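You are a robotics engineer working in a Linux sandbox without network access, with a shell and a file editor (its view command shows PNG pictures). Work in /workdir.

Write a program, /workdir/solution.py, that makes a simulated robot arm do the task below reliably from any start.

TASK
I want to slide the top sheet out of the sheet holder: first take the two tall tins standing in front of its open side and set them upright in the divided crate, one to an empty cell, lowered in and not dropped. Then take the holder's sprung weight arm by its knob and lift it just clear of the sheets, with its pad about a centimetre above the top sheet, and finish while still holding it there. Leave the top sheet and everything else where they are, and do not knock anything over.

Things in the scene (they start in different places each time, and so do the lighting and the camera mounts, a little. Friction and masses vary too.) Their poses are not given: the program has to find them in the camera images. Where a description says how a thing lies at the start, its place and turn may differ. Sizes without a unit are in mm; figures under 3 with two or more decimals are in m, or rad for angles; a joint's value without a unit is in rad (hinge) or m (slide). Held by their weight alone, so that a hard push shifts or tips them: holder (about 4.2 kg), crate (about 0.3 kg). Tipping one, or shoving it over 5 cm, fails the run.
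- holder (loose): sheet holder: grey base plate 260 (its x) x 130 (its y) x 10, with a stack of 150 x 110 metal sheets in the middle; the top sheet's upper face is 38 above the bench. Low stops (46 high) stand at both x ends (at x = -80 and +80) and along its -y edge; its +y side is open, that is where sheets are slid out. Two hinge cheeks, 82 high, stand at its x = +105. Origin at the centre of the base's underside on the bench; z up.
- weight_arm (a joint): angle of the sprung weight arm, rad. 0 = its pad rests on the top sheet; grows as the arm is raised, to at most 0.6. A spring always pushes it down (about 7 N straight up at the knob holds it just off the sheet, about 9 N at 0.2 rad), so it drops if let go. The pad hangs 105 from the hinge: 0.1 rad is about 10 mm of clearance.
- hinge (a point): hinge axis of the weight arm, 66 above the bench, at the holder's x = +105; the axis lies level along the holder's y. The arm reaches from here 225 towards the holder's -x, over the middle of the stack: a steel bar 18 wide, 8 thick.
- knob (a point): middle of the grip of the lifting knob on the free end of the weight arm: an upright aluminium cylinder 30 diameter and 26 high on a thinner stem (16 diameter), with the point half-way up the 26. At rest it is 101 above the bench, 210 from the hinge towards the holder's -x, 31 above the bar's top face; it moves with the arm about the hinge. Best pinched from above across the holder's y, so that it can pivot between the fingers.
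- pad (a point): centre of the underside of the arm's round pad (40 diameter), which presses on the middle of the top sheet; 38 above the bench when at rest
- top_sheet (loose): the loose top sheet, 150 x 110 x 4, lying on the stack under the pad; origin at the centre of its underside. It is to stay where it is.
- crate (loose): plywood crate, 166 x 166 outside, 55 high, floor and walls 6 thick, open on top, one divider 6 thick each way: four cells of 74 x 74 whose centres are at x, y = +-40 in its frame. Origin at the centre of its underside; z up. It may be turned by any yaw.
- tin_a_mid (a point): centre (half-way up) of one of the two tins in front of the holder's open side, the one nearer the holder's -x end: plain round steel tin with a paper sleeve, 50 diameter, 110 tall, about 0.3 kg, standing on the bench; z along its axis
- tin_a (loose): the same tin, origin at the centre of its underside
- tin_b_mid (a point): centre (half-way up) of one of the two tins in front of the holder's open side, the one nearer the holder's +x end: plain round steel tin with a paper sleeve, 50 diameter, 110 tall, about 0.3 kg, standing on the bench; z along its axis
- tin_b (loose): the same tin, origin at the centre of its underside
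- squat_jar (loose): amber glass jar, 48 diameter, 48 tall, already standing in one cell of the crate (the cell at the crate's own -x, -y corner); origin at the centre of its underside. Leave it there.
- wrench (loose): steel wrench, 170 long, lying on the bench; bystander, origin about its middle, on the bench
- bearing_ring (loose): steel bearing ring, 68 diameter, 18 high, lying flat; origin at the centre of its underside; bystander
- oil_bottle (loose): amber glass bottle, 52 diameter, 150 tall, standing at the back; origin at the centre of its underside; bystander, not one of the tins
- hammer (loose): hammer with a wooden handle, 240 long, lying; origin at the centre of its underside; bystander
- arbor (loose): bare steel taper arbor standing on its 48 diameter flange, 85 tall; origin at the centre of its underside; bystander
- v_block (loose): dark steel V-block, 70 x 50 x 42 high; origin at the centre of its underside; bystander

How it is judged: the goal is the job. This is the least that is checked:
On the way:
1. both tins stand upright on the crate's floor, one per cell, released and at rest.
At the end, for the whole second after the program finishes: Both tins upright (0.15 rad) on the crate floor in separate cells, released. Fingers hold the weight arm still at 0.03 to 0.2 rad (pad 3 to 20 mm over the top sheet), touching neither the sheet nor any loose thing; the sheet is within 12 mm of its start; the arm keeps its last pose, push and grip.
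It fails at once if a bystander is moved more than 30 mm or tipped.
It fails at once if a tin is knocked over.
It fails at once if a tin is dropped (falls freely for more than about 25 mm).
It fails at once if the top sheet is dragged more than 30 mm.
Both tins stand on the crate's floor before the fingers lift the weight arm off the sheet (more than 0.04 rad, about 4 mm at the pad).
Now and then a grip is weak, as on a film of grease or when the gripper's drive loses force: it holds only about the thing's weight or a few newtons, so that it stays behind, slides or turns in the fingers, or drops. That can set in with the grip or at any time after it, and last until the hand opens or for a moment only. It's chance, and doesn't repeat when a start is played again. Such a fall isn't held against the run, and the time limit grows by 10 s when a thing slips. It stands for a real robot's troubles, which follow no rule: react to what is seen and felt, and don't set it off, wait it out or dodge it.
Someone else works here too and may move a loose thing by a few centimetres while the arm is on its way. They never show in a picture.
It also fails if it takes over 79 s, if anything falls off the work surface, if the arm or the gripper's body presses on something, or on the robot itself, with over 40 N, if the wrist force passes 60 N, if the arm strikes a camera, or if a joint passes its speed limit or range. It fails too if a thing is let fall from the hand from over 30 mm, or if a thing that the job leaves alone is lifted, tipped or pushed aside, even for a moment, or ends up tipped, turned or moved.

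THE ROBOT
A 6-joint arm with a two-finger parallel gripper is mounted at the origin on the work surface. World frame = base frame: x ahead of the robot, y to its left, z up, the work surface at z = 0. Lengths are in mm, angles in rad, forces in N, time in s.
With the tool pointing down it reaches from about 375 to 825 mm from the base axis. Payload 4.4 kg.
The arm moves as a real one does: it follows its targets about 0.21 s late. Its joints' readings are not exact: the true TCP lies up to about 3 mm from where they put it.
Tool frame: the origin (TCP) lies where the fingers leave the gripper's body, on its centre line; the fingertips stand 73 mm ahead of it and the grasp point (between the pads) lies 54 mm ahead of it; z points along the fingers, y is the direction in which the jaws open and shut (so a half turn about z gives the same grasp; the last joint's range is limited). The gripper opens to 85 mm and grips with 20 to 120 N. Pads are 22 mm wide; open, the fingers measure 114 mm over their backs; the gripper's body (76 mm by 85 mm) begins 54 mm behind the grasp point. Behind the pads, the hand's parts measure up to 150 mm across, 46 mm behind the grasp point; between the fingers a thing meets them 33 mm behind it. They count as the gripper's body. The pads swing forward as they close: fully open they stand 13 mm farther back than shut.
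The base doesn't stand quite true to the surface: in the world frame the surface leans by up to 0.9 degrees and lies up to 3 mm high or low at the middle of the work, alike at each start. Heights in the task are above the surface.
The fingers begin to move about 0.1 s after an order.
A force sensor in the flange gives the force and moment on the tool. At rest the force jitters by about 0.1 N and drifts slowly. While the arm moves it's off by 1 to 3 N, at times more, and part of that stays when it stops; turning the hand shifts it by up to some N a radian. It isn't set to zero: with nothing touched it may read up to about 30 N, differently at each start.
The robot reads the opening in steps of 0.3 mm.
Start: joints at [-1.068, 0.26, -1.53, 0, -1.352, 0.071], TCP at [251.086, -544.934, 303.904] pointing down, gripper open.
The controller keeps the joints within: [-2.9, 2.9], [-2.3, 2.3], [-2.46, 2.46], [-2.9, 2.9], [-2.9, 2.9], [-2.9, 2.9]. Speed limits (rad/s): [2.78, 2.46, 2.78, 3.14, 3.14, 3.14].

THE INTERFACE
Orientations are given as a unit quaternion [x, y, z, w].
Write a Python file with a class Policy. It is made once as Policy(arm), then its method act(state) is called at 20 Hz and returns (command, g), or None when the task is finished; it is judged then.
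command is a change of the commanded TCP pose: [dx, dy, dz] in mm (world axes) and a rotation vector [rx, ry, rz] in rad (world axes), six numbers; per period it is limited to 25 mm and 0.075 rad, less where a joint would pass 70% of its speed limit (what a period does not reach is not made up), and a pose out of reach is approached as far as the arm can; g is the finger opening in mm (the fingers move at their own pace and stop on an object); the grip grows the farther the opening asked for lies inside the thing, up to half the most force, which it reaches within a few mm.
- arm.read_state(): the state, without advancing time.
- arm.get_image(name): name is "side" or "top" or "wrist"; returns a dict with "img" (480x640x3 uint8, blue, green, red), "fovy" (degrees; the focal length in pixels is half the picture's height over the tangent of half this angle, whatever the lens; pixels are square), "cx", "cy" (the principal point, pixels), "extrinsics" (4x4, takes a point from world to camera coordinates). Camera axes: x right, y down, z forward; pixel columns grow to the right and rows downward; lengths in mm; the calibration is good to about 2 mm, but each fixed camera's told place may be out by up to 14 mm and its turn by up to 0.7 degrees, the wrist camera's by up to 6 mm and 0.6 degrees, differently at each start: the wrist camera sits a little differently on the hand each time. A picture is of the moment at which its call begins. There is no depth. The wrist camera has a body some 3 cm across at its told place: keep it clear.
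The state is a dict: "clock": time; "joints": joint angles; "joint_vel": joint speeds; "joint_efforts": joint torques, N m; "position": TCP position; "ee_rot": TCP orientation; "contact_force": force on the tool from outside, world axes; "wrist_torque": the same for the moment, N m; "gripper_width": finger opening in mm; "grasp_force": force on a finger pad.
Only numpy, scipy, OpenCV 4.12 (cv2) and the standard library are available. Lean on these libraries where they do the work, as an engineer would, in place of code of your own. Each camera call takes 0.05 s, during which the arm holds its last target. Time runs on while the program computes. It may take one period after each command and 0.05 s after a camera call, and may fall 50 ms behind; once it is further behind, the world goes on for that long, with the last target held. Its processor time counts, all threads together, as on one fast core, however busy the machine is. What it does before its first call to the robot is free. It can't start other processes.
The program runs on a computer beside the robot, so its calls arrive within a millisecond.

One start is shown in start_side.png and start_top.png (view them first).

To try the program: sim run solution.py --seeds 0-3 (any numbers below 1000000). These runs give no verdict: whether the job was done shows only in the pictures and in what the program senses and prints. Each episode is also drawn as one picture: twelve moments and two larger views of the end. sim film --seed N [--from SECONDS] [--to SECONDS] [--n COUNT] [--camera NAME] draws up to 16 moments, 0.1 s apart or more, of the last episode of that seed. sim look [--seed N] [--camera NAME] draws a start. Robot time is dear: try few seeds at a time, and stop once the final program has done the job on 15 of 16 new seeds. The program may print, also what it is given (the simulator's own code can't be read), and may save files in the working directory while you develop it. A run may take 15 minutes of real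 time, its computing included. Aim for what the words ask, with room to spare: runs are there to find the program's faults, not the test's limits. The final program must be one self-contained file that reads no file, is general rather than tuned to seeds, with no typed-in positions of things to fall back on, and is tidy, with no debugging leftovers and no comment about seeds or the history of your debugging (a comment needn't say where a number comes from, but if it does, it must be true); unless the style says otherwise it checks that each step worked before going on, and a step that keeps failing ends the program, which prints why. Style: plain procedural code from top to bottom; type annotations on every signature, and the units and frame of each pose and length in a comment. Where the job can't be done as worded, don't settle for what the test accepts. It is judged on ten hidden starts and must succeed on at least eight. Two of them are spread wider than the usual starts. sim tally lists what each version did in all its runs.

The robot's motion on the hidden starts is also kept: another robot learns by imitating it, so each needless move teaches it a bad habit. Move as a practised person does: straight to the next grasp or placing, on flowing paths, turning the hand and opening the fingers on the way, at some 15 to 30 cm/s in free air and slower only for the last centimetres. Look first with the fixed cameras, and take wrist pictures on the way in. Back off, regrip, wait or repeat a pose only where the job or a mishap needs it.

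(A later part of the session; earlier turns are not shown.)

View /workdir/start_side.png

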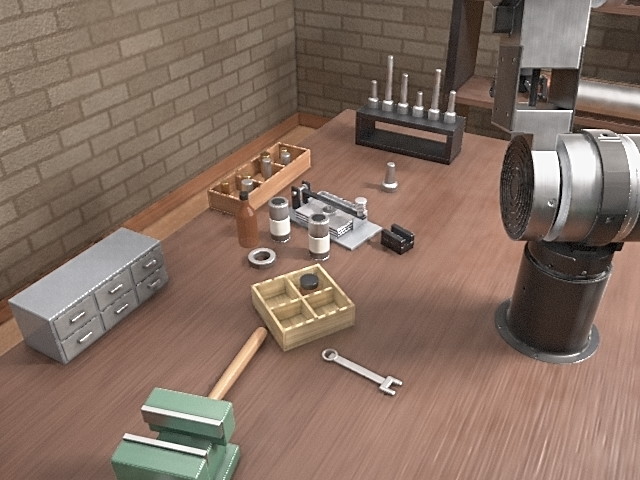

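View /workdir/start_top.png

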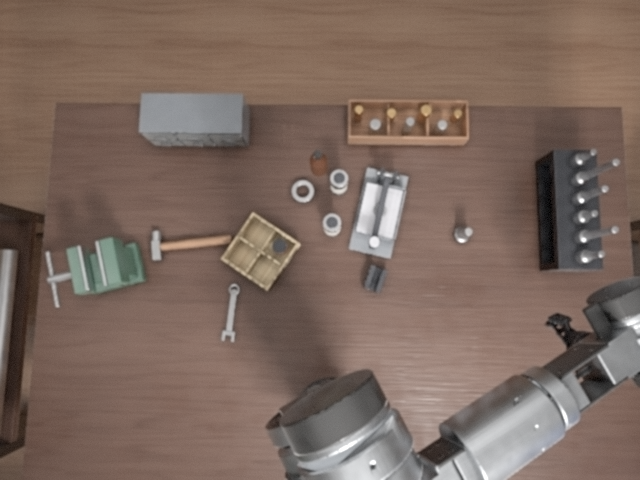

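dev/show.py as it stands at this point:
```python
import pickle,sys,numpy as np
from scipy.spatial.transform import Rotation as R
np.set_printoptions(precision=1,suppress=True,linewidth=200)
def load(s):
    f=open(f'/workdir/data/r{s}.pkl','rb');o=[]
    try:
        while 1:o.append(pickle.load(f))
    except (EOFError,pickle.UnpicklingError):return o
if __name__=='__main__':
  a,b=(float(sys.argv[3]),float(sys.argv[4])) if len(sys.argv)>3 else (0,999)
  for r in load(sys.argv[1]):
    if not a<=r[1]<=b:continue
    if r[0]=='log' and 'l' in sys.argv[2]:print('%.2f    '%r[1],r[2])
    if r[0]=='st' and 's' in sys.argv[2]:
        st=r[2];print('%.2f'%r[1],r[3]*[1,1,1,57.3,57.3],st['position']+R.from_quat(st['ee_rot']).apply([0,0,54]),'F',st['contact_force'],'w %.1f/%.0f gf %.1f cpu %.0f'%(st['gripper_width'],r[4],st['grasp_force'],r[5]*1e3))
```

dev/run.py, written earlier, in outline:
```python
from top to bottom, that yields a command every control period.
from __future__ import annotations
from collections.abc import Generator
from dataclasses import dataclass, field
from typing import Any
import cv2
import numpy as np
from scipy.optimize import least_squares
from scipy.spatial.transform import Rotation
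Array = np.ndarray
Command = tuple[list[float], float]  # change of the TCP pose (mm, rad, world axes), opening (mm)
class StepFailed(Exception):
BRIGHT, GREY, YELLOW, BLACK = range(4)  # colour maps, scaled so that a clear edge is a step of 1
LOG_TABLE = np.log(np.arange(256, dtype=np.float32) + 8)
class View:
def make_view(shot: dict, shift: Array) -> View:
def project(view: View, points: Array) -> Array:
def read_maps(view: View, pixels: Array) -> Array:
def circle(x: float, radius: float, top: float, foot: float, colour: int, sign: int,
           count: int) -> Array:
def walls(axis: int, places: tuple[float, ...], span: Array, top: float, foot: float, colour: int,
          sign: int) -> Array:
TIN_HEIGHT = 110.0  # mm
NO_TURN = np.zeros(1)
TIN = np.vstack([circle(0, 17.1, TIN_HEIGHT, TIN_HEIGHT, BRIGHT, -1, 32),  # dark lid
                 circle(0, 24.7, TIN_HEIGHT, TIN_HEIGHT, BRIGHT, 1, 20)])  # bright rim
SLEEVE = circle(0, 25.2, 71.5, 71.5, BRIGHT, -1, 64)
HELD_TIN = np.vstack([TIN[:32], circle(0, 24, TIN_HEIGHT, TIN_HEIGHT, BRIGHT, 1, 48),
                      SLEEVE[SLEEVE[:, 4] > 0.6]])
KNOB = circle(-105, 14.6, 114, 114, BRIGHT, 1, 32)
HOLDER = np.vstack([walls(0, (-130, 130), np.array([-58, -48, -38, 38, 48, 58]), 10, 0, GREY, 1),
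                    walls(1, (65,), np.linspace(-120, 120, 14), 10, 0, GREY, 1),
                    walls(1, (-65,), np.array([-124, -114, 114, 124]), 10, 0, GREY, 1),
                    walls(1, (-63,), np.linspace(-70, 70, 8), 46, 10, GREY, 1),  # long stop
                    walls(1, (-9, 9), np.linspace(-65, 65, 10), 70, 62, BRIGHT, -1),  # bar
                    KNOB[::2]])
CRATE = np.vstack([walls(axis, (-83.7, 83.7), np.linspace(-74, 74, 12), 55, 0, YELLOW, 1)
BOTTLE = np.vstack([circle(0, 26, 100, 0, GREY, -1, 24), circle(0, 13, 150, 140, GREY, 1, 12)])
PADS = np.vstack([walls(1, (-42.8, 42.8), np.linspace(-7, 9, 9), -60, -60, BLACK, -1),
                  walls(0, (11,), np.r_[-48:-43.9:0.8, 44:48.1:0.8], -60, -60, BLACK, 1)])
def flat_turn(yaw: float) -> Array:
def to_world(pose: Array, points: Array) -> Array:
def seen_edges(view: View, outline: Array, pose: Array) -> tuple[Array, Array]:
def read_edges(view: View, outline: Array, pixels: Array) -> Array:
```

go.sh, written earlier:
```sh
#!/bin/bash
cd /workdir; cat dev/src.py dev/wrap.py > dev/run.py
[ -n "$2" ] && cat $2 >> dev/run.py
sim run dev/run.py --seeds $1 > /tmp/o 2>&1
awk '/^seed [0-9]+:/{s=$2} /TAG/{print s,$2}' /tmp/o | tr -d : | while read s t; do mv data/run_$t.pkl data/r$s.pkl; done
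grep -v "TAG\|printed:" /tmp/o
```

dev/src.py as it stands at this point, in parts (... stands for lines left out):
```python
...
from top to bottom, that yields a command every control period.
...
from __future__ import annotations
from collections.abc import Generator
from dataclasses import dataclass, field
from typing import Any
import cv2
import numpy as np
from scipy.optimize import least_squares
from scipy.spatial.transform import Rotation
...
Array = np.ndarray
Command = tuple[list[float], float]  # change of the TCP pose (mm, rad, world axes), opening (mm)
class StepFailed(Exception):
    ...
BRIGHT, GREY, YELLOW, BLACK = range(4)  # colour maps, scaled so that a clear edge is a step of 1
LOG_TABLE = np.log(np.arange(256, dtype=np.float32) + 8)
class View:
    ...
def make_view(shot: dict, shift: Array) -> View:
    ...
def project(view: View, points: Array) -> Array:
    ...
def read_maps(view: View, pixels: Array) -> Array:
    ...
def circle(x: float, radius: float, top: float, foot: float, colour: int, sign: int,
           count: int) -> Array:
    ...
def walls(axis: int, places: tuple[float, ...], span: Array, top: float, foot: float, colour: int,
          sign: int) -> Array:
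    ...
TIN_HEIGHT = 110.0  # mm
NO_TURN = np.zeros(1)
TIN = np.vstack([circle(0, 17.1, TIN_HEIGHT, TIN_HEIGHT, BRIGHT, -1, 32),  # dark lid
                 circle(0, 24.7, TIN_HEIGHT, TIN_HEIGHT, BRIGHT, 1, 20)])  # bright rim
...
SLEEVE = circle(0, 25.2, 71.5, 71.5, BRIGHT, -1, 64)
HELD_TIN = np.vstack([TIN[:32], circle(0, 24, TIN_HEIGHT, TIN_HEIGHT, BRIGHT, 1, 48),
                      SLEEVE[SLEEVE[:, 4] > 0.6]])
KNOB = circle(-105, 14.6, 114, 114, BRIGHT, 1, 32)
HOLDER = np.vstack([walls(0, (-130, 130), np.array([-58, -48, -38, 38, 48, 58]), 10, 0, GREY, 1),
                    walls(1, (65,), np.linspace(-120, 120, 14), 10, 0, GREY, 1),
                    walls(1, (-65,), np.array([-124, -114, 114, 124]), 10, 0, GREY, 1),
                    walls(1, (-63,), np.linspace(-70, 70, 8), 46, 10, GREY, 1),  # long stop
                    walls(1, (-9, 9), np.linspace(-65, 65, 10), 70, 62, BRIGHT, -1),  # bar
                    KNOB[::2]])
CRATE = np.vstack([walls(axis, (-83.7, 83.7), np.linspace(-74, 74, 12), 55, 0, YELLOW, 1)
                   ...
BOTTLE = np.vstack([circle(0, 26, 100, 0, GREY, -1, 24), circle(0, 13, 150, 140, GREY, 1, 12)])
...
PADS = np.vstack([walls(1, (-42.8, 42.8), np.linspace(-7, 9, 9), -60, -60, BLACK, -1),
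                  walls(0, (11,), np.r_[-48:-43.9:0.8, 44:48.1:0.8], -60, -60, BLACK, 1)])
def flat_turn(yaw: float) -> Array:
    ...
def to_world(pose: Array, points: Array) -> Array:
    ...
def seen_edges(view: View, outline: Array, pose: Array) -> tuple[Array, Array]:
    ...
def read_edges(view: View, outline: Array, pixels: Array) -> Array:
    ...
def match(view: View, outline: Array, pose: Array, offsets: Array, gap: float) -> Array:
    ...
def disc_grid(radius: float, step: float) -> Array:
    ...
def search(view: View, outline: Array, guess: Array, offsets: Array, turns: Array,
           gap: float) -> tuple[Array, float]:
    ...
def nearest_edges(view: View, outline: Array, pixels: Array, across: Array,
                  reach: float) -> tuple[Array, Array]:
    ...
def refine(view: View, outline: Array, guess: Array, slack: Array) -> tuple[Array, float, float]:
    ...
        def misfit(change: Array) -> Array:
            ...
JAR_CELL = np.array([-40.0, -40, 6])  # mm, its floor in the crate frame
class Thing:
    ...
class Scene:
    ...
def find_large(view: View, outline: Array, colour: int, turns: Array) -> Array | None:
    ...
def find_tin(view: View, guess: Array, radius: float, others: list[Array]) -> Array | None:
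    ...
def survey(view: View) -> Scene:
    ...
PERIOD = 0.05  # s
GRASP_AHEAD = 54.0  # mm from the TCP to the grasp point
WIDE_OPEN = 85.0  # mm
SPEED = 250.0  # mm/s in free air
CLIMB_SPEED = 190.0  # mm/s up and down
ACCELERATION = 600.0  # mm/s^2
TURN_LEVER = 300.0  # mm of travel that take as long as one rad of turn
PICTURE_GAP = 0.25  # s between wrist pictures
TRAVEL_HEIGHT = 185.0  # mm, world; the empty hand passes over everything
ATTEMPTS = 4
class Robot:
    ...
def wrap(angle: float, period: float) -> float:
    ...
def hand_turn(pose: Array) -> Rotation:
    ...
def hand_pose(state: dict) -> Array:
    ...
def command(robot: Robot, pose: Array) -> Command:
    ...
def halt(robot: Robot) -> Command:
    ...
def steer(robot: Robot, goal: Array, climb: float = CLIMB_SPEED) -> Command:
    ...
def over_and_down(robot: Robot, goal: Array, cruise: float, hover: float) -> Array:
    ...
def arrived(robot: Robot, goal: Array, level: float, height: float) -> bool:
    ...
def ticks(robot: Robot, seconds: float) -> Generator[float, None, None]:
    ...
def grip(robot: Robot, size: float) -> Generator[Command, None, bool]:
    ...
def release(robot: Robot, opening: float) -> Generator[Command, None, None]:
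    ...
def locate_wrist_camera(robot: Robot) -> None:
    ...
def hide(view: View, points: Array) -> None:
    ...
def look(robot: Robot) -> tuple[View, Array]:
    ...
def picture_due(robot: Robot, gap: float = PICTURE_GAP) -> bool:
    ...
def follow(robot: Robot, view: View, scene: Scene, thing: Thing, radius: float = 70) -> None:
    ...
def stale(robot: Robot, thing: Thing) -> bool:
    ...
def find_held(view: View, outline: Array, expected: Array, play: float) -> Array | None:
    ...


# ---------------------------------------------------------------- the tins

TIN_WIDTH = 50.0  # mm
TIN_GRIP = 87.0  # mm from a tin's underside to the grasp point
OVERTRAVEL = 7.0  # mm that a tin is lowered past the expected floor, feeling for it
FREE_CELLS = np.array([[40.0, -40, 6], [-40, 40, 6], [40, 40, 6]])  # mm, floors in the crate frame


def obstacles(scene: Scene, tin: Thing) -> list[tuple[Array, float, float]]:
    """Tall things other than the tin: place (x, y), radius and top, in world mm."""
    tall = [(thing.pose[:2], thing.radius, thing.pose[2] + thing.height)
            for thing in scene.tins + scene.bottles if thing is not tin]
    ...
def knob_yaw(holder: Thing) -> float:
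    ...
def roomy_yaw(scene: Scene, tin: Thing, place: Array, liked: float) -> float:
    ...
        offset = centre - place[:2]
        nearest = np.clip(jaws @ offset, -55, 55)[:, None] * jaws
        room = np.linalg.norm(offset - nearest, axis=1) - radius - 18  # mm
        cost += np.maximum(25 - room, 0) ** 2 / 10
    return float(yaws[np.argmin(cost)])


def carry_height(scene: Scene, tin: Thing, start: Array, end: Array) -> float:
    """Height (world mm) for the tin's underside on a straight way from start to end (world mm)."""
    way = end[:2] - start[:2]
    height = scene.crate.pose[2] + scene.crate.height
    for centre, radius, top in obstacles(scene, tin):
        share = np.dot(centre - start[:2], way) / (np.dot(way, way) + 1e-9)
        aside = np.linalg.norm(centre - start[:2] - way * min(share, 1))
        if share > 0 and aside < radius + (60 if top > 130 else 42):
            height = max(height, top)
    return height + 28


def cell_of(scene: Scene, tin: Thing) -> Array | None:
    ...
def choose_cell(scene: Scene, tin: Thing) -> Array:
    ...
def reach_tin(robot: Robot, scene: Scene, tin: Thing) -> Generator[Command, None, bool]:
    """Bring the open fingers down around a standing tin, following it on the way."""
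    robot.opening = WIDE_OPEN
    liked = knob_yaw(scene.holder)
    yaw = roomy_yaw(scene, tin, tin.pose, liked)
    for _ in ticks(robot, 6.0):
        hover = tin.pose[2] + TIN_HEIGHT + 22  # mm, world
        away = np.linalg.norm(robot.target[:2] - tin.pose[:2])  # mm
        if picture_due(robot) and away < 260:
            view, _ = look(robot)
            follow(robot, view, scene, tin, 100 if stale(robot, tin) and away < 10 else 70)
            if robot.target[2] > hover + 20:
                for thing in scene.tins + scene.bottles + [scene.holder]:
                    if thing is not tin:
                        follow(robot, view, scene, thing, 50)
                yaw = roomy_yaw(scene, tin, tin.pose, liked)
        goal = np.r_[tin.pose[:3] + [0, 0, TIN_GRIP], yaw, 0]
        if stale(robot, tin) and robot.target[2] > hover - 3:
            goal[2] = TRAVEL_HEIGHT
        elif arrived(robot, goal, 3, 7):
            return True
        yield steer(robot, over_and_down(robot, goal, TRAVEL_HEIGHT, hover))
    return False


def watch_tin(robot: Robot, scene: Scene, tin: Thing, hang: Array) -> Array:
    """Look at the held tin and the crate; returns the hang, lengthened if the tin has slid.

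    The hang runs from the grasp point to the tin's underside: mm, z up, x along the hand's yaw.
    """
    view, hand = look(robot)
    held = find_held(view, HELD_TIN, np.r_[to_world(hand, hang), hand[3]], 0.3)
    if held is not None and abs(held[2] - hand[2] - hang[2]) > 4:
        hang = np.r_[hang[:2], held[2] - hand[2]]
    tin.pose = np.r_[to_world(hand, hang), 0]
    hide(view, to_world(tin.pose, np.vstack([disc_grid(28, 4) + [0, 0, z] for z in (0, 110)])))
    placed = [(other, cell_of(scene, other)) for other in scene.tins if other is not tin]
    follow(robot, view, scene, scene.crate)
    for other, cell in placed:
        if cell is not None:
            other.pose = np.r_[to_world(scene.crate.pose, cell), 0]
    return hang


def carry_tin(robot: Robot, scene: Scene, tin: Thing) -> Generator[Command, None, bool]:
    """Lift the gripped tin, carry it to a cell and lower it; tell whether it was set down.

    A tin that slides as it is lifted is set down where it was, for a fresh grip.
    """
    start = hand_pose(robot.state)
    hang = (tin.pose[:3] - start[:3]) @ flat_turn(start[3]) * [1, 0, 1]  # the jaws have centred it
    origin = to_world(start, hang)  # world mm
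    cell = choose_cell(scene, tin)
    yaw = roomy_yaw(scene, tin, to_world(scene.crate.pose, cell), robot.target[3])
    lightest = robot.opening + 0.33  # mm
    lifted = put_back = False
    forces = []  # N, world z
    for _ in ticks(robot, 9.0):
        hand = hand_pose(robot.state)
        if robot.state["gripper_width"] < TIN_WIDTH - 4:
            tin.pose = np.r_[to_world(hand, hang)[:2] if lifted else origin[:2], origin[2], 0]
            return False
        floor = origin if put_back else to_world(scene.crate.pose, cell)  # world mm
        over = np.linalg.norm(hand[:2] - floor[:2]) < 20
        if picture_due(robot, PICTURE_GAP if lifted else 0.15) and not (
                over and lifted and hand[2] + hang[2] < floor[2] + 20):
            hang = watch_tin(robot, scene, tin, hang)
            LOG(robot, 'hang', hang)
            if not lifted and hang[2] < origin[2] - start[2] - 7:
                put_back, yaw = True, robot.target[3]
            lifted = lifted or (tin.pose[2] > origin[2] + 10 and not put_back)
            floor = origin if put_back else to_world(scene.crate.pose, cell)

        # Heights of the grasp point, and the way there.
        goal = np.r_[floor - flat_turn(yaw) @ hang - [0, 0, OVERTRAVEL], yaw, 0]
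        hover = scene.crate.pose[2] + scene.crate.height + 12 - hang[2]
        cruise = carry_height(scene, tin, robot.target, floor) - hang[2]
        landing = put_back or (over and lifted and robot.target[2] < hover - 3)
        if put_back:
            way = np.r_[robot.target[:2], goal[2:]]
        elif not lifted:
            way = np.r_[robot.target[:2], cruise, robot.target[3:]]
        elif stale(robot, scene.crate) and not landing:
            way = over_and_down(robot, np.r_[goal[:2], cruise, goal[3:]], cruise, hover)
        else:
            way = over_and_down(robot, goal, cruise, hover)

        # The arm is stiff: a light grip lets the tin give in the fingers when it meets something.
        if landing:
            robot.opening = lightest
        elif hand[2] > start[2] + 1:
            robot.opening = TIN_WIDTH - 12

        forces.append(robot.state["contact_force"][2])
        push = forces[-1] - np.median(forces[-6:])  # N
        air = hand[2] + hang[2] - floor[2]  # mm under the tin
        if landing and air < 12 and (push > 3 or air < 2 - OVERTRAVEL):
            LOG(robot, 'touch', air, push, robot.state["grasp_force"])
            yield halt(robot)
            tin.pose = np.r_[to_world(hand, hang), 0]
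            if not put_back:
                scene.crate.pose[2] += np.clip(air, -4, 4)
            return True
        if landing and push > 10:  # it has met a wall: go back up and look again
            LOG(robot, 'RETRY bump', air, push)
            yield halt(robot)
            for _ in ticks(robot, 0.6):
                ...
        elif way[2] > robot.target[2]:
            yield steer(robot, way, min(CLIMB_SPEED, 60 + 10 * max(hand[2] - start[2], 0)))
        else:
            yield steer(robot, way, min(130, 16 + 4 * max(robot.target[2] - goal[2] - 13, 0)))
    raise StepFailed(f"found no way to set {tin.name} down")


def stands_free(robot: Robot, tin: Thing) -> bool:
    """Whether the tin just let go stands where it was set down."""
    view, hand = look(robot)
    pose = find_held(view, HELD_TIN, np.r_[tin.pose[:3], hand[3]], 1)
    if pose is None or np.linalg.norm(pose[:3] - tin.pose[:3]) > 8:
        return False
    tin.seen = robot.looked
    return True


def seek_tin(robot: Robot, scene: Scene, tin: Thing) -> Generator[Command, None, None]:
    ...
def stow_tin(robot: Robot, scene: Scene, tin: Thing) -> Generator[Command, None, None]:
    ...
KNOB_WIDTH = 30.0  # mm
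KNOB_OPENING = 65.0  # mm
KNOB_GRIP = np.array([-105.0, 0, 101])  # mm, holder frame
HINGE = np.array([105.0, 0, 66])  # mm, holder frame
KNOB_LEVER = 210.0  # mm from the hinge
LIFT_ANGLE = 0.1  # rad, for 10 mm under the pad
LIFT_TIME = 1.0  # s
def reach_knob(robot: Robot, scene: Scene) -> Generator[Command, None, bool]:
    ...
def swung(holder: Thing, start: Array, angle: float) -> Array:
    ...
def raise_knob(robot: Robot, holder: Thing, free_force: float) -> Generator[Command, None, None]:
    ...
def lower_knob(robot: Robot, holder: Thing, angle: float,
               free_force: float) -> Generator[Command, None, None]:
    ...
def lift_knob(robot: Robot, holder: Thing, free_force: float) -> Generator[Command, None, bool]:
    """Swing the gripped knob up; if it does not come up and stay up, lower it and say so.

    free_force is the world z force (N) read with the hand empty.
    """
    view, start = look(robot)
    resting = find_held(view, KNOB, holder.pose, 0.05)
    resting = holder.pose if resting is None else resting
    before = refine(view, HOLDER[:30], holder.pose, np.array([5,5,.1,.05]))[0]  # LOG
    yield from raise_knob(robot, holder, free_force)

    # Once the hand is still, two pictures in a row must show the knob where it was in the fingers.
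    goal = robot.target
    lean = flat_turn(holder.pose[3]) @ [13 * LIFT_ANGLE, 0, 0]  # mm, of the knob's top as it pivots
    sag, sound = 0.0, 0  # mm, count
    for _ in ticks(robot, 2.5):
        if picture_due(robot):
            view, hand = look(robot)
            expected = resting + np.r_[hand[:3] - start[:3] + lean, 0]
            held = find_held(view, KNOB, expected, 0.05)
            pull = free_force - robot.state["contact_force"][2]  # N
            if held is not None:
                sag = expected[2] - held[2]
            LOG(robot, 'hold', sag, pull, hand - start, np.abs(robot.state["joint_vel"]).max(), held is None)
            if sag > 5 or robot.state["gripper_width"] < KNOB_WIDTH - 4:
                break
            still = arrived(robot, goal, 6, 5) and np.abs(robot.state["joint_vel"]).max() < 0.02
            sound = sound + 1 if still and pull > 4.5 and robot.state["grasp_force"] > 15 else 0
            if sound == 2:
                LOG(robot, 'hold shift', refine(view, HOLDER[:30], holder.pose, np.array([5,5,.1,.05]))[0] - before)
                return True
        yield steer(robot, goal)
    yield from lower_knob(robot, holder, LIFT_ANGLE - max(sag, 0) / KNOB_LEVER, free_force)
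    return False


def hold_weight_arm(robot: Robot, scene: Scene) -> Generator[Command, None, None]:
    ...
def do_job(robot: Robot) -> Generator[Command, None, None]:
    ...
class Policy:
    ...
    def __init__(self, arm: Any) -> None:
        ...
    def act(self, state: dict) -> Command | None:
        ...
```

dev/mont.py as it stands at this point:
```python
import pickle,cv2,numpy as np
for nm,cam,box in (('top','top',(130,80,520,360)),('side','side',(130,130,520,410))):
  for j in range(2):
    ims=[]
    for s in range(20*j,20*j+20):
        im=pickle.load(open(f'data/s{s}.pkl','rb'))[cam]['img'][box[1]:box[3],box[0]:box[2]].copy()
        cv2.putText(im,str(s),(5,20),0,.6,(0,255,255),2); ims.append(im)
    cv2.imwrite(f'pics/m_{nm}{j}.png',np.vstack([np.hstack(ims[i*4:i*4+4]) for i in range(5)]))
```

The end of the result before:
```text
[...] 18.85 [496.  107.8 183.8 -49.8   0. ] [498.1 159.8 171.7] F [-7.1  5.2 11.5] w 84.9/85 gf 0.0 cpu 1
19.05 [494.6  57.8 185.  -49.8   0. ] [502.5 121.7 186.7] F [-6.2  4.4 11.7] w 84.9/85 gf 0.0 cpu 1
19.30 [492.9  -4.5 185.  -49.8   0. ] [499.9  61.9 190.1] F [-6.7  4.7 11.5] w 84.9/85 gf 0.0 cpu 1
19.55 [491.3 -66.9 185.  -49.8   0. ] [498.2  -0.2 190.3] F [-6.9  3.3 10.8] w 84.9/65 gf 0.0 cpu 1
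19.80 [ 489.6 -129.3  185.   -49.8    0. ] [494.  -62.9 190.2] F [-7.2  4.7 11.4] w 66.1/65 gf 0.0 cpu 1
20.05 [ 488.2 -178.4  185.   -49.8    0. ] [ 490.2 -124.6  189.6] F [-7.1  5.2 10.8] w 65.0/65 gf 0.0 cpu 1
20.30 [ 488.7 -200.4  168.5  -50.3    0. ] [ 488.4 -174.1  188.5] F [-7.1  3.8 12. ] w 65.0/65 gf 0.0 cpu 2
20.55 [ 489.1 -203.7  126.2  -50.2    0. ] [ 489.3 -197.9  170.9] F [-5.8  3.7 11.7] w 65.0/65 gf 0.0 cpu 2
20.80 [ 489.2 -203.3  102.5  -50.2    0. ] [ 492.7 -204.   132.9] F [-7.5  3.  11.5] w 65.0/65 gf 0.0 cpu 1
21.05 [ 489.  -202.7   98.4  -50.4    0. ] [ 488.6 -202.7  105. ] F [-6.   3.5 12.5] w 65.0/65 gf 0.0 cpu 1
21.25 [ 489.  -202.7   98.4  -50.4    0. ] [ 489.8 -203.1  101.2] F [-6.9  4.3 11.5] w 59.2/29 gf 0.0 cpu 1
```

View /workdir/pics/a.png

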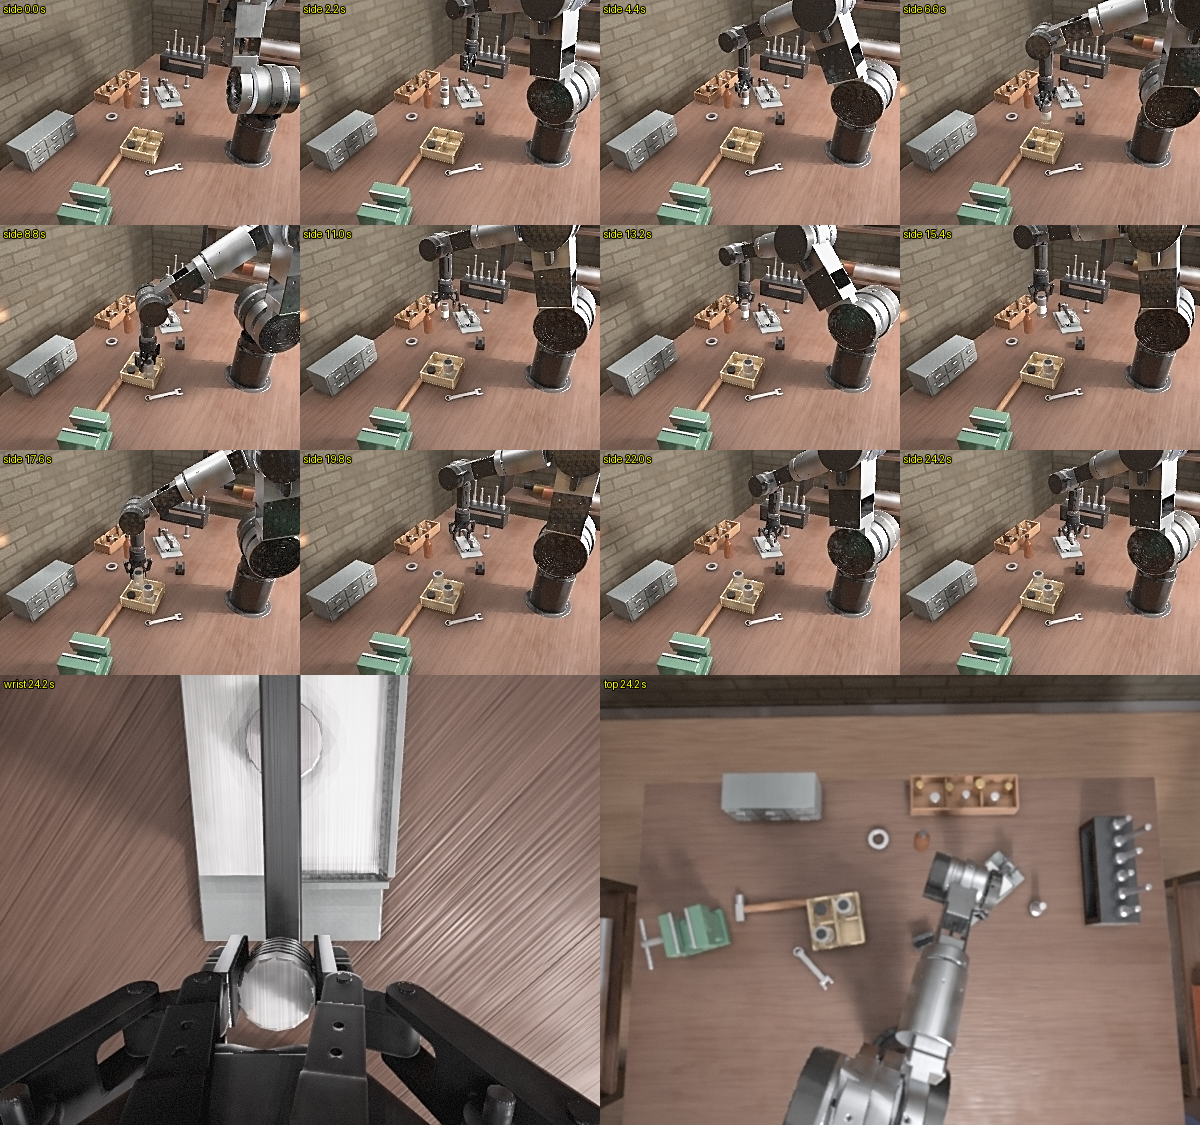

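```bash
cd /workdir; python3 - <<'E'
s=open('dev/src.py').read()
def rep(a,b):
    global s
    assert s.count(a)==1,(s.count(a),a)
    s=s.replace(a,b)
rep('''def carry_height(''','''def swerve(scene: Scene, start: Array, end: Array) -> Array:
    """The point (x, y) to head for to pass the bottle on the base's side; all in world mm."""
    way = end[:2] - start[:2]
    for bottle in scene.bottles:
        offset = bottle.pose[:2] - start[:2]
        berth = bottle.radius + BOTTLE_GAP + 4  # mm
        side = np.sign(offset[1] * start[0] - offset[0] * start[1])  # +1: the base is on the left
        bearing = np.arctan2(offset[1], offset[0])
        passing = side * wrap(np.arctan2(way[1], way[0]) - bearing, 2 * np.pi)  # rad
        needed = np.arcsin(min(berth / np.linalg.norm(offset), 1.0)) + 0.03  # rad
        beyond = np.dot(end[:2] - bottle.pose[:2], way) > 0
        if beyond and -0.3 < passing < needed and np.linalg.norm(way - offset) > berth:
            return start[:2] + flat_turn(side * (needed - passing))[:2, :2] @ way
    return end[:2]


def carry_height(''')
rep("(60 if top > 130 else 42)","(BOTTLE_GAP if top > 130 else 42)")
rep("FREE_CELLS = ","BOTTLE_GAP = 60.0  # mm from the carried tin's axis to the bottle, which is as high as the fingers\nFREE_CELLS = ")
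rep('''        hover = scene.crate.pose[2] + scene.crate.height + 12 - hang[2]
        cruise = carry_height(scene, tin, robot.target, floor) - hang[2]
''','''        goal[:2] = swerve(scene, robot.target, goal)
        hover = scene.crate.pose[2] + scene.crate.height + 12 - hang[2]
        cruise = carry_height(scene, tin, robot.target, goal) - hang[2]
''')
rep("                yaw = roomy_yaw(scene, tin, tin.pose, liked)\n","                yaw = roomy_yaw(scene, tin, tin.pose, liked if away > 120 else yaw)\n")
rep('''            sound = sound + 1 if still and pull > 4.5 and robot.state["grasp_force"] > 15 else 0
''','''            bearing = pull > (6.5 if held is None else 4.5) and robot.state["grasp_force"] > 15
            sound = sound + 1 if still and bearing else 0
''')
open('dev/src.py','w').write(s)
E
cat > dev/x2.py <<'E'
_Q = Policy
_sv = survey
def survey(v):
    _F['scene'] = _sv(v); return _F['scene']
class Policy(_Q):
    done = set(); t0 = None
    def act(s, st):
        r = _Q.act(s, st)
        if r is None: return r
        c, g = r; w = st['gripper_width']; sc = _F['scene']; h = hand_pose(st); t = st['clock']
        if 'stay' in MODE and 'stay' not in s.done:
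            if st['grasp_force'] > 7: s.t0 = s.t0 or t
            if s.t0:
                if g > 60: s.done.add('stay'); s.t0 = None
                else: g = 50.1
        if 'knob' in MODE and 'knob' not in s.done and w < 35:
            if st['grasp_force'] > 7: s.t0 = s.t0 or t
            if s.t0 and t > s.t0 + KT:
                if g > 60: s.done.add('knob'); s.t0 = None
                else: g = 29.98
        if 'drop' in MODE and 'drop' not in s.done and w < 60 and h[2] > 150 and np.linalg.norm(h[:2] - sc.crate.pose[:2]) < DD:
            s.t0 = s.t0 or t; g = 52
            if t > s.t0 + .3: s.done.add('drop'); s.t0 = None
        if 'move' in MODE:
            for th, d, ok in ((sc.tins[0], [35, -30], w > 80), (sc.crate, [-35, 35], w < 52), (sc.holder, [30, -35], w < 70 and w > 60 and t > 14)):
                p = to_world(th.pose, KNOB_GRIP) if th is sc.holder else th.pose
                if th.name not in s.done and ok and np.linalg.norm(h[:2] - p[:2]) < (120 if th is sc.crate else 70):
                    s.done.add(th.name); th.pose = th.pose + [*d, 0, 0 if th is sc.tins[0] else .2]; LOG(None, 'RETRY (belief moved)', th.name)
        return c, g
E
mk(){ (echo "MODE='$1';KT=${2:-0};DD=${3:-0}"; cat dev/x2.py) > dev/x3.py; }
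mk "stay knob" 0; dev/go.sh 0 dev/x3.py | grep -v drawn; python3 dev/sum.py 0
mk "move knob" 1.0; dev/go.sh 11 dev/x3.py | grep -v drawn; python3 dev/sum.py 11
mk drop 0 230; dev/go.sh 4,22,34 dev/x3.py ; python3 dev/sum.py 4 22 34
```

```text
seed 0: ran (30.02 s, 0.12 s of it while the program computed)
  peaks (forces smoothed over 0.04 s; joint_speed as a share of its limit): {'wrist_N': 20.18, 'joint_speed': 0.23}
    Done: both tins stand in the crate and the weight arm is held clear of the sheets.
1 run
== seed 0 maxcpu 79
  9.02 touch -3.77 7.69 1.03
  9.27 RETRY
  13.27 touch 4.95 19.83 8.90
  20.77 touch 2.94 19.74 7.80
  25.62 hold 12.84 4.05 [ 3.88 -2.11 19.52 -0.    0.  ] 0.02 False
  26.02 RETRY knob
  28.17 hold 0.00 10.78 [ 3.9  -1.03 19.91  0.    0.  ] 0.03 True
  28.42 hold 0.00 9.06 [ 4.46 -1.34 21.5   0.    0.  ] 0.00 True
  28.67 hold 0.00 9.74 [ 4.47 -1.36 21.55  0.    0.  ] 0.00 True
  28.67 hold shift [-0.15  0.56 -0.    0.  ]
  wrist-top {'tin a': [-3.0, 0.0], 'holder': [-1.0, 2.0], 'tin b': [-5.0, -0.0], 'crate': [-5.0, 3.0]}
  knob: max lateral 9.9 down 10.1 end [-6.6  5.6 -9.1] gf 35
  hang range ['-121.7', '-77.6'] held misses 3
  dips [(18.67, 36)]
seed 11: ran (24.38 s, 0.13 s of it while the program computed)
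  peaks (forces smoothed over 0.04 s; joint_speed as a share of its limit): {'wrist_N': 17.72, 'joint_speed': 0.25}
    Done: both tins stand in the crate and the weight arm is held clear of the sheets.
1 run
== seed 11 maxcpu 53
  2.93 RETRY (belief moved) tin a
  5.63 RETRY (belief moved) crate
  7.58 touch 1.35 19.14 8.81
  14.88 touch -0.63 15.79 8.66
  16.83 RETRY (belief moved) holder
  20.03 hold 13.45 1.20 [ 4.19 -0.74 20.91  0.   -0.  ] 0.01 False
  20.43 RETRY knob
  23.03 hold shift [-0.47  0.41 -0.   -0.  ]
  wrist-top {'holder': [18.0, -7.0], 'tin a': [18.0, -1.0], 'crate': [20.0, -1.0], 'tin b': [19.0, -5.0]}
  knob: max lateral 9.5 down 7.4 end [-4.7  4.1 -9.3] gf 33
  hang range ['-88.6', '-87.2'] held misses 0
  dips [(19.88, 2)]
seed 4: ran (9.97 s, 0.12 s of it while the program computed)
  peaks (forces smoothed over 0.04 s; joint_speed as a share of its limit): {'wrist_N': 8.58, 'joint_speed': 0.21}
    Stopped: tin a is nowhere to be seen standing.
seed 22: ran (10.16 s, 0.11 s of it while the program computed)
  peaks (forces smoothed over 0.04 s; joint_speed as a share of its limit): {'wrist_N': 9.39, 'joint_speed': 0.2}
    Stopped: tin a is nowhere to be seen standing.
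seed 34: ran (26.17 s, 0.12 s of it while the program computed)
  peaks (forces smoothed over 0.04 s; joint_speed as a share of its limit): {'wrist_N': 20.08, 'joint_speed': 0.22}
    Done: both tins stand in the crate and the weight arm is held clear of the sheets.
seed 4 drawn, picture: /workdir/pics/film_82_4.png
seed 22 drawn, picture: /workdir/pics/film_82_22.png
seed 34 drawn, picture: /workdir/pics/film_82_34.png
3 run
== seed 4 maxcpu 43
  5.67 SEEK
  wrist-top {'holder': [11.0, -10.0], 'tin a': [11.0, -8.0], 'crate': [7.0, -4.0]}
  hang range ['-93.2', '-88.5'] held misses 1
  dips [(5.07, 0)]
== seed 22 maxcpu 46
  5.86 SEEK
  wrist-top {'holder': [9.0, 2.0], 'tin a': [7.0, 3.0], 'crate': [7.0, 3.0]}
  hang range ['-93.2', '-88.7'] held misses 1
  dips [(5.16, 0)]
== seed 34 maxcpu 63
  5.97 SEEK
  5.97 JUMP tin a  [ 14.7 123.    0.    0. ] 0.54 0.86
  5.97 RETRY
  11.92 touch -1.71 23.18 8.94
  19.22 touch -0.04 21.85 9.01
  24.82 hold shift [-1.23 -0.9  -0.    0.  ]
  wrist-top {'tin a': [5.0, 7.0], 'holder': [2.0, 10.0], 'crate': [3.0, 11.0], 'tin b': [1.0, 10.0]}
  knob: max lateral 14.2 down 9.8 end [  0.4  -5.  -12.7] gf 32
  hang range ['-89.3', '-88.9'] held misses 2
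  dips [(5.27, 0)]
```

```bash
cd /workdir; python3 dev/show.py 0 sl 4.0 9.4 | grep -v "follow\|hang" | cut -c1-112 | awk '/held|RETRY|touch/ || NR%3==0'; python3 - <<'E'
import sys,cv2,numpy as np
sys.path.insert(0,'/workdir/dev');from show import load
ims=[]
for s,ts in ((4,(5.6,6.2,8.5)),(22,(5.8,6.4,8.7)),(34,(5.5,5.97,6.8))):
  for t in ts:
    r=min([r for r in load(s) if r[0]=='pic'],key=lambda r:abs(r[1]-t));ims.append(r[3]['img'])
cv2.imwrite('/workdir/pics/a.png',np.vstack([np.hstack(ims[i:i+3]) for i in (0,3,6)]))
E
```

View /workdir/pics/a.png

```text
4.12 [599.7 -37.4  86.4  -6.4   0. ] [600.  -36.6  86.5] F [ -0.7   6.  -12.2] w 65.8/49 gf 0.0 cpu 1
4.27     held [ 0.78 -0.34  0.63  0.  ] 0.48 0.90
4.42     held [ 0.8  -0.38  0.62  0.  ] 0.48 0.90
4.57     held [ 1.6  -0.44 -0.2   0.  ] 0.52 0.93
4.72     held [ 3.16 -0.53 -9.6   0.  ] 0.54 0.84
4.87     held [  2.33  -0.33 -12.03  -0.  ] 0.59 0.98
5.02     held [ -1.31  -0.07 -11.49   0.  ] 0.64 0.98
5.17     held [-1.72  0.2  -0.94  0.  ] 0.65 0.99
5.32     held [-1.15  0.1   1.19  0.  ] 0.65 1.00
5.47     held [-1.32  0.07  5.22 -0.  ] 0.62 0.99
5.62     held [-1.6   0.04  1.52 -0.  ] 0.61 0.98
5.77     held [-1.13  0.04  2.99 -0.  ] 0.61 0.98
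5.92     held [-0.34 -0.05  5.64  0.  ] 0.62 0.99
6.07     held [-0.06 -0.1   2.08  0.  ] 0.59 0.98
6.22     held [-0.09 -0.13  3.82  0.  ] 0.61 0.98
6.37     held [-0.08 -0.12  5.86 -0.  ] 0.58 0.95
6.52     held [ 0.09 -0.18  1.85 -0.  ] 0.58 1.00
6.67     held [-0.04 -0.16  3.37  0.  ] 0.57 0.98
6.82     held [ 0.01 -0.18  5.61 -0.  ] 0.58 0.95
6.97     held [ 0.15 -0.24  1.92 -0.  ] 0.57 0.95
7.12     held [ 0.04 -0.24  3.62 -0.  ] 0.58 0.96
7.27     held [ 0.01 -0.22  5.68  0.  ] 0.56 0.90
7.42     held [ 0.21 -0.26  1.86  0.  ] 0.54 0.89
7.57     held [ 0.06 -0.27  3.41 -0.  ] 0.52 0.88
7.72     held [-0.04 -0.21  5.38  0.  ] 0.51 0.86
7.87     held [ 0.09 -0.28  1.65 -0.  ] 0.48 0.87
8.02     held [ 0.   -0.24  3.31 -0.  ] 0.43 0.89
8.17     held [-0.01 -0.26  5.45  0.  ] 0.42 0.91
8.32     held [ 0.09 -0.28  1.46 -0.  ] 0.39 0.91
8.47     held [ 0.01 -0.3   3.15 -0.  ] 0.39 0.96
8.62     held [ 0.01 -0.19  5.23  0.  ] 0.33 0.94
8.77     held [ 0.13 -0.25  1.6   0.  ] 0.33 0.94
8.92     held [ 0.04 -0.27  3.14  0.  ] 0.29 0.94
9.02     touch -3.77 7.69 1.03
9.02 [599.7 -37.4  71.8  -6.4   0. ] [600.  -37.6  71.8] F [-2.6  6.  -2.8] w 50.2/50 gf 1.0 cpu 1
9.17 [599.7 -37.4  71.8  -6.4   0. ] [599.9 -37.8  70.7] F [-2.2  8.1 -1.8] w 50.2/85 gf 0.0 cpu 1
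9.27     held [-0.08 -0.26  4.38  0.  ] 0.38 0.93
9.27     RETRY
```

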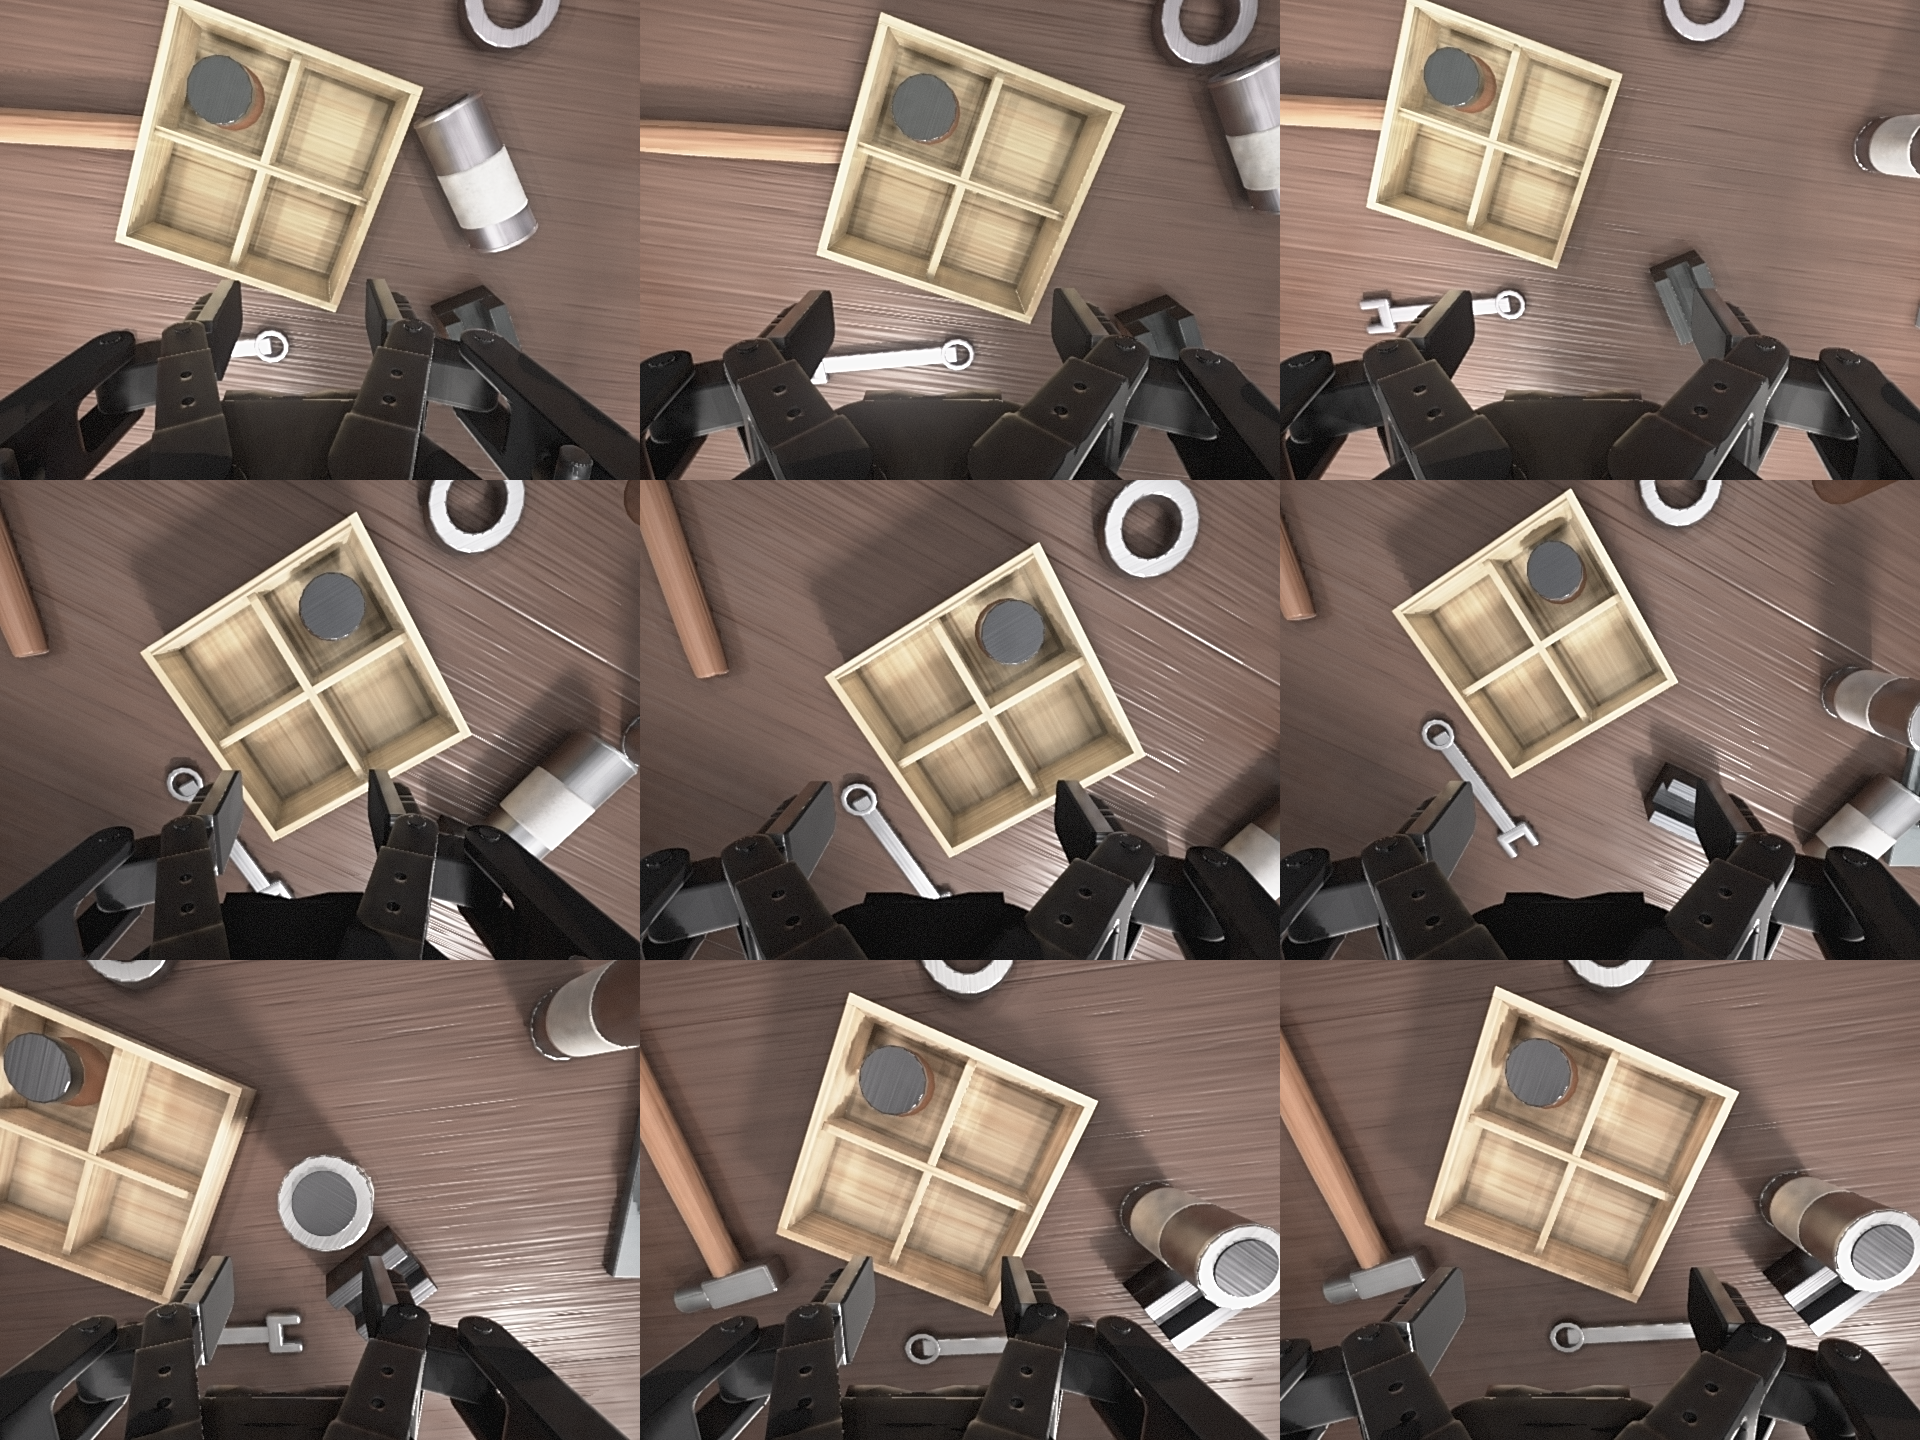

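```bash
cd /workdir; python3 - <<'E'
s=open('dev/src.py').read()
def rep(a,b):
    global s
    assert s.count(a)==1,(s.count(a),a)
    s=s.replace(a,b)
a=s.index("def carry_tin(");b=s.index("def stands_free(")
s=s[:a]+'''def carry_tin(robot: Robot, scene: Scene, tin: Thing) -> Generator[Command, None, bool]:
    """Lift the gripped tin, carry it to a cell and lower it; tell whether it was set down.

    A tin that slides as it is lifted is set down where it was, for a fresh grip.
    """
    start = hand_pose(robot.state)
    hang = (tin.pose[:3] - start[:3]) @ flat_turn(start[3]) * [1, 0, 1]  # the jaws have centred it
    origin = to_world(start, hang)  # world mm
    cell = choose_cell(scene, tin)
    yaw = roomy_yaw(scene, tin, to_world(scene.crate.pose, cell), robot.target[3])
    lightest = robot.opening + 0.33  # mm
    lifted = put_back = landing = False
    forces = []  # N, world z
    for _ in ticks(robot, 9.0):
        if robot.state["gripper_width"] < TIN_WIDTH - 4:
            tin.pose[2] = origin[2]
            return False
        if not landing and picture_due(robot, PICTURE_GAP if lifted else 0.15):
            hang = watch_tin(robot, scene, tin, hang)
            LOG(robot, 'hang', hang)
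            put_back = put_back or (not lifted and hang[2] < origin[2] - start[2] - 7)
            lifted = lifted or (not put_back and tin.pose[2] > origin[2] + 10)
        hand = hand_pose(robot.state)
        floor = origin if put_back else to_world(scene.crate.pose, cell)  # world mm
        air = hand[2] + hang[2] - floor[2]  # mm under the tin
        landing = air < 24 and (put_back or (lifted and np.linalg.norm(hand[:2] - floor[:2]) < 20))

        # The arm is stiff: a light grip lets the tin give in the fingers as it touches down.
        if landing:
            robot.opening = lightest
        elif hand[2] > start[2] + 1:
            robot.opening = TIN_WIDTH - 12
        forces.append(robot.state["contact_force"][2])
        touched = air < 12 and forces[-1] > np.median(forces[-6:]) + 3
        if landing and (touched or air < (3 if put_back else 2 - OVERTRAVEL)):
            LOG(robot, 'touch', air, forces[-1] - np.median(forces[-6:]), robot.state["grasp_force"])
            yield halt(robot)
            if touched and not put_back:
                scene.crate.pose[2] += np.clip(air, -4, 4)
            tin.pose = np.r_[to_world(hand, hang)[:2], floor[2], 0]
            return True

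        if lifted:
            way = way_to_cell(robot, scene, tin, np.r_[floor - flat_turn(yaw) @ hang, yaw, 0], hang)
        else:
            lift = -OVERTRAVEL if put_back else scene.crate.height + CARRY_GAP  # mm
            way = np.r_[robot.target[:2], origin[2] - hang[2] + lift, robot.target[3:]]
        if way[2] > robot.target[2]:
            climb = min(CLIMB_SPEED, 60 + 10 * max(hand[2] - start[2], 0))  # mm/s
        else:
            climb = min(130, 16 + 4 * max(robot.target[2] + hang[2] - floor[2] - 6, 0))
        yield steer(robot, way, climb)
    raise StepFailed(f"found no way to set {tin.name} down")


'''+s[b:]
rep("def carry_tin(",'''def way_to_cell(robot: Robot, scene: Scene, tin: Thing, standing: Array, hang: Array) -> Array:
    """The hand pose to head for now, given the one at which the tin will stand in its cell.

    The hang is as in watch_tin. The tin goes in only while the crate has just been seen.
    """
    goal = np.r_[swerve(scene, robot.target, standing), standing[2] - OVERTRAVEL, standing[3:]]
    hover = scene.crate.pose[2] + scene.crate.height + 12 - hang[2]  # mm, world
    cruise = carry_height(scene, tin, robot.target, goal) - hang[2]  # mm, world
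    if stale(robot, scene.crate) and robot.target[2] > hover - 3:
        goal[2] = cruise
    return over_and_down(robot, goal, cruise, hover)


def carry_tin(''')
rep("    return height + 28\n","    return height + CARRY_GAP\n")
rep("BOTTLE_GAP = ","CARRY_GAP = 28.0  # mm under the carried tin\nBOTTLE_GAP = ")
rep('''    tin.pose = np.r_[to_world(hand, hang), 0]
    hide(view, to_world(tin.pose, np.vstack([disc_grid(28, 4) + [0, 0, z] for z in (0, 110)])))
''','''    if held is not None or robot.state["grasp_force"] > 5:
        tin.pose = np.r_[to_world(hand, hang), 0]
    hide(view, to_world(hand, np.vstack([disc_grid(28, 4) + hang + [0, 0, z] for z in (0, 110)])))
''')
open('dev/src.py','w').write(s)
E
cat dev/src.py dev/wrap.py > dev/run.py
cat > dev/t9.py <<'E'
import sys;sys.path.insert(0,'dev')
from run import *
import run
from show import load
np.set_printoptions(precision=2,suppress=True,linewidth=250)
class A:
    def __init__(s,v):s.v=v
    def read_state(s):return s.v[4]
    def get_image(s,n):return s.v[3]
V={r:circle(0,r,13,13,BRIGHT,1,48) for r in (13.8,14.1,14.4,14.7)}
res={k:[] for k in V};cur=[]
run.LOG=lambda r,*a:cur.append(a)
for s in [0,1,2,3,5,6,8,9,10,11,12,13,14,15,16,17,18,19,20,21,23,24,25,26,27,28,29,34]:
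    ps=[r for r in load(s) if r[0]=='pic']
    r=Robot(A(ps[1]),None,np.zeros(5));locate_wrist_camera(r);o=[]
    for p in [p for p in ps if 28<p[4]['gripper_width']<29.6 and abs(hand_pose(p[4])[4])<.03 and p[4]['grasp_force']>20][-2:]:
            r.arm=A(p);v,h=look(r)
            for k in V:
                find_held(v,V[k],np.r_[h[:3]+flat_turn(h[3])@[1.3,0,-1],0],.05);a=cur[-1]
                res[k].append([s,a[1][2],a[2],a[3]])
for k in V:
    a=np.array(res[k]);print(k,len(a),'z',np.percentile(a[:,1],[0,50,100]),'fits',np.percentile(a[:,3],[0,5,20,50]))
for s in (7,8,25):
    im=pickle.load(open(f'data/s{s}.pkl','rb'))['side']['img'][350:450,380:480].astype(float);print(im.mean((0,1)),(im-cv2.GaussianBlur(im,(0,0),2)).std((0,1)))
E
python3 dev/t9.py; sim look --seed 100 --camera top; time sim look --seed 101
```

```text
13.8 50 z [-0.03  1.9   3.69] fits [0.37 0.42 0.51 0.59]
14.1 50 z [-0.61  1.52  3.45] fits [0.42 0.44 0.62 0.76]
14.4 50 z [-0.85  1.21  3.  ] fits [0.64 0.64 0.72 0.84]
14.7 50 z [-1.06  0.98  1.91] fits [0.42 0.54 0.71 0.78]
[114.24 133.57 176.31] [6.69 6.54 6.19]
[39.61 46.82 63.7 ] [4.27 4.25 4.23]
[48.96 58.42 77.47] [5.12 5.06 5.  ]
picture: /workdir/pics/look_1.png
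picture: /workdir/pics/look_2.png

real	0m1.741s
user	0m0.024s
sys	0m0.009s
```

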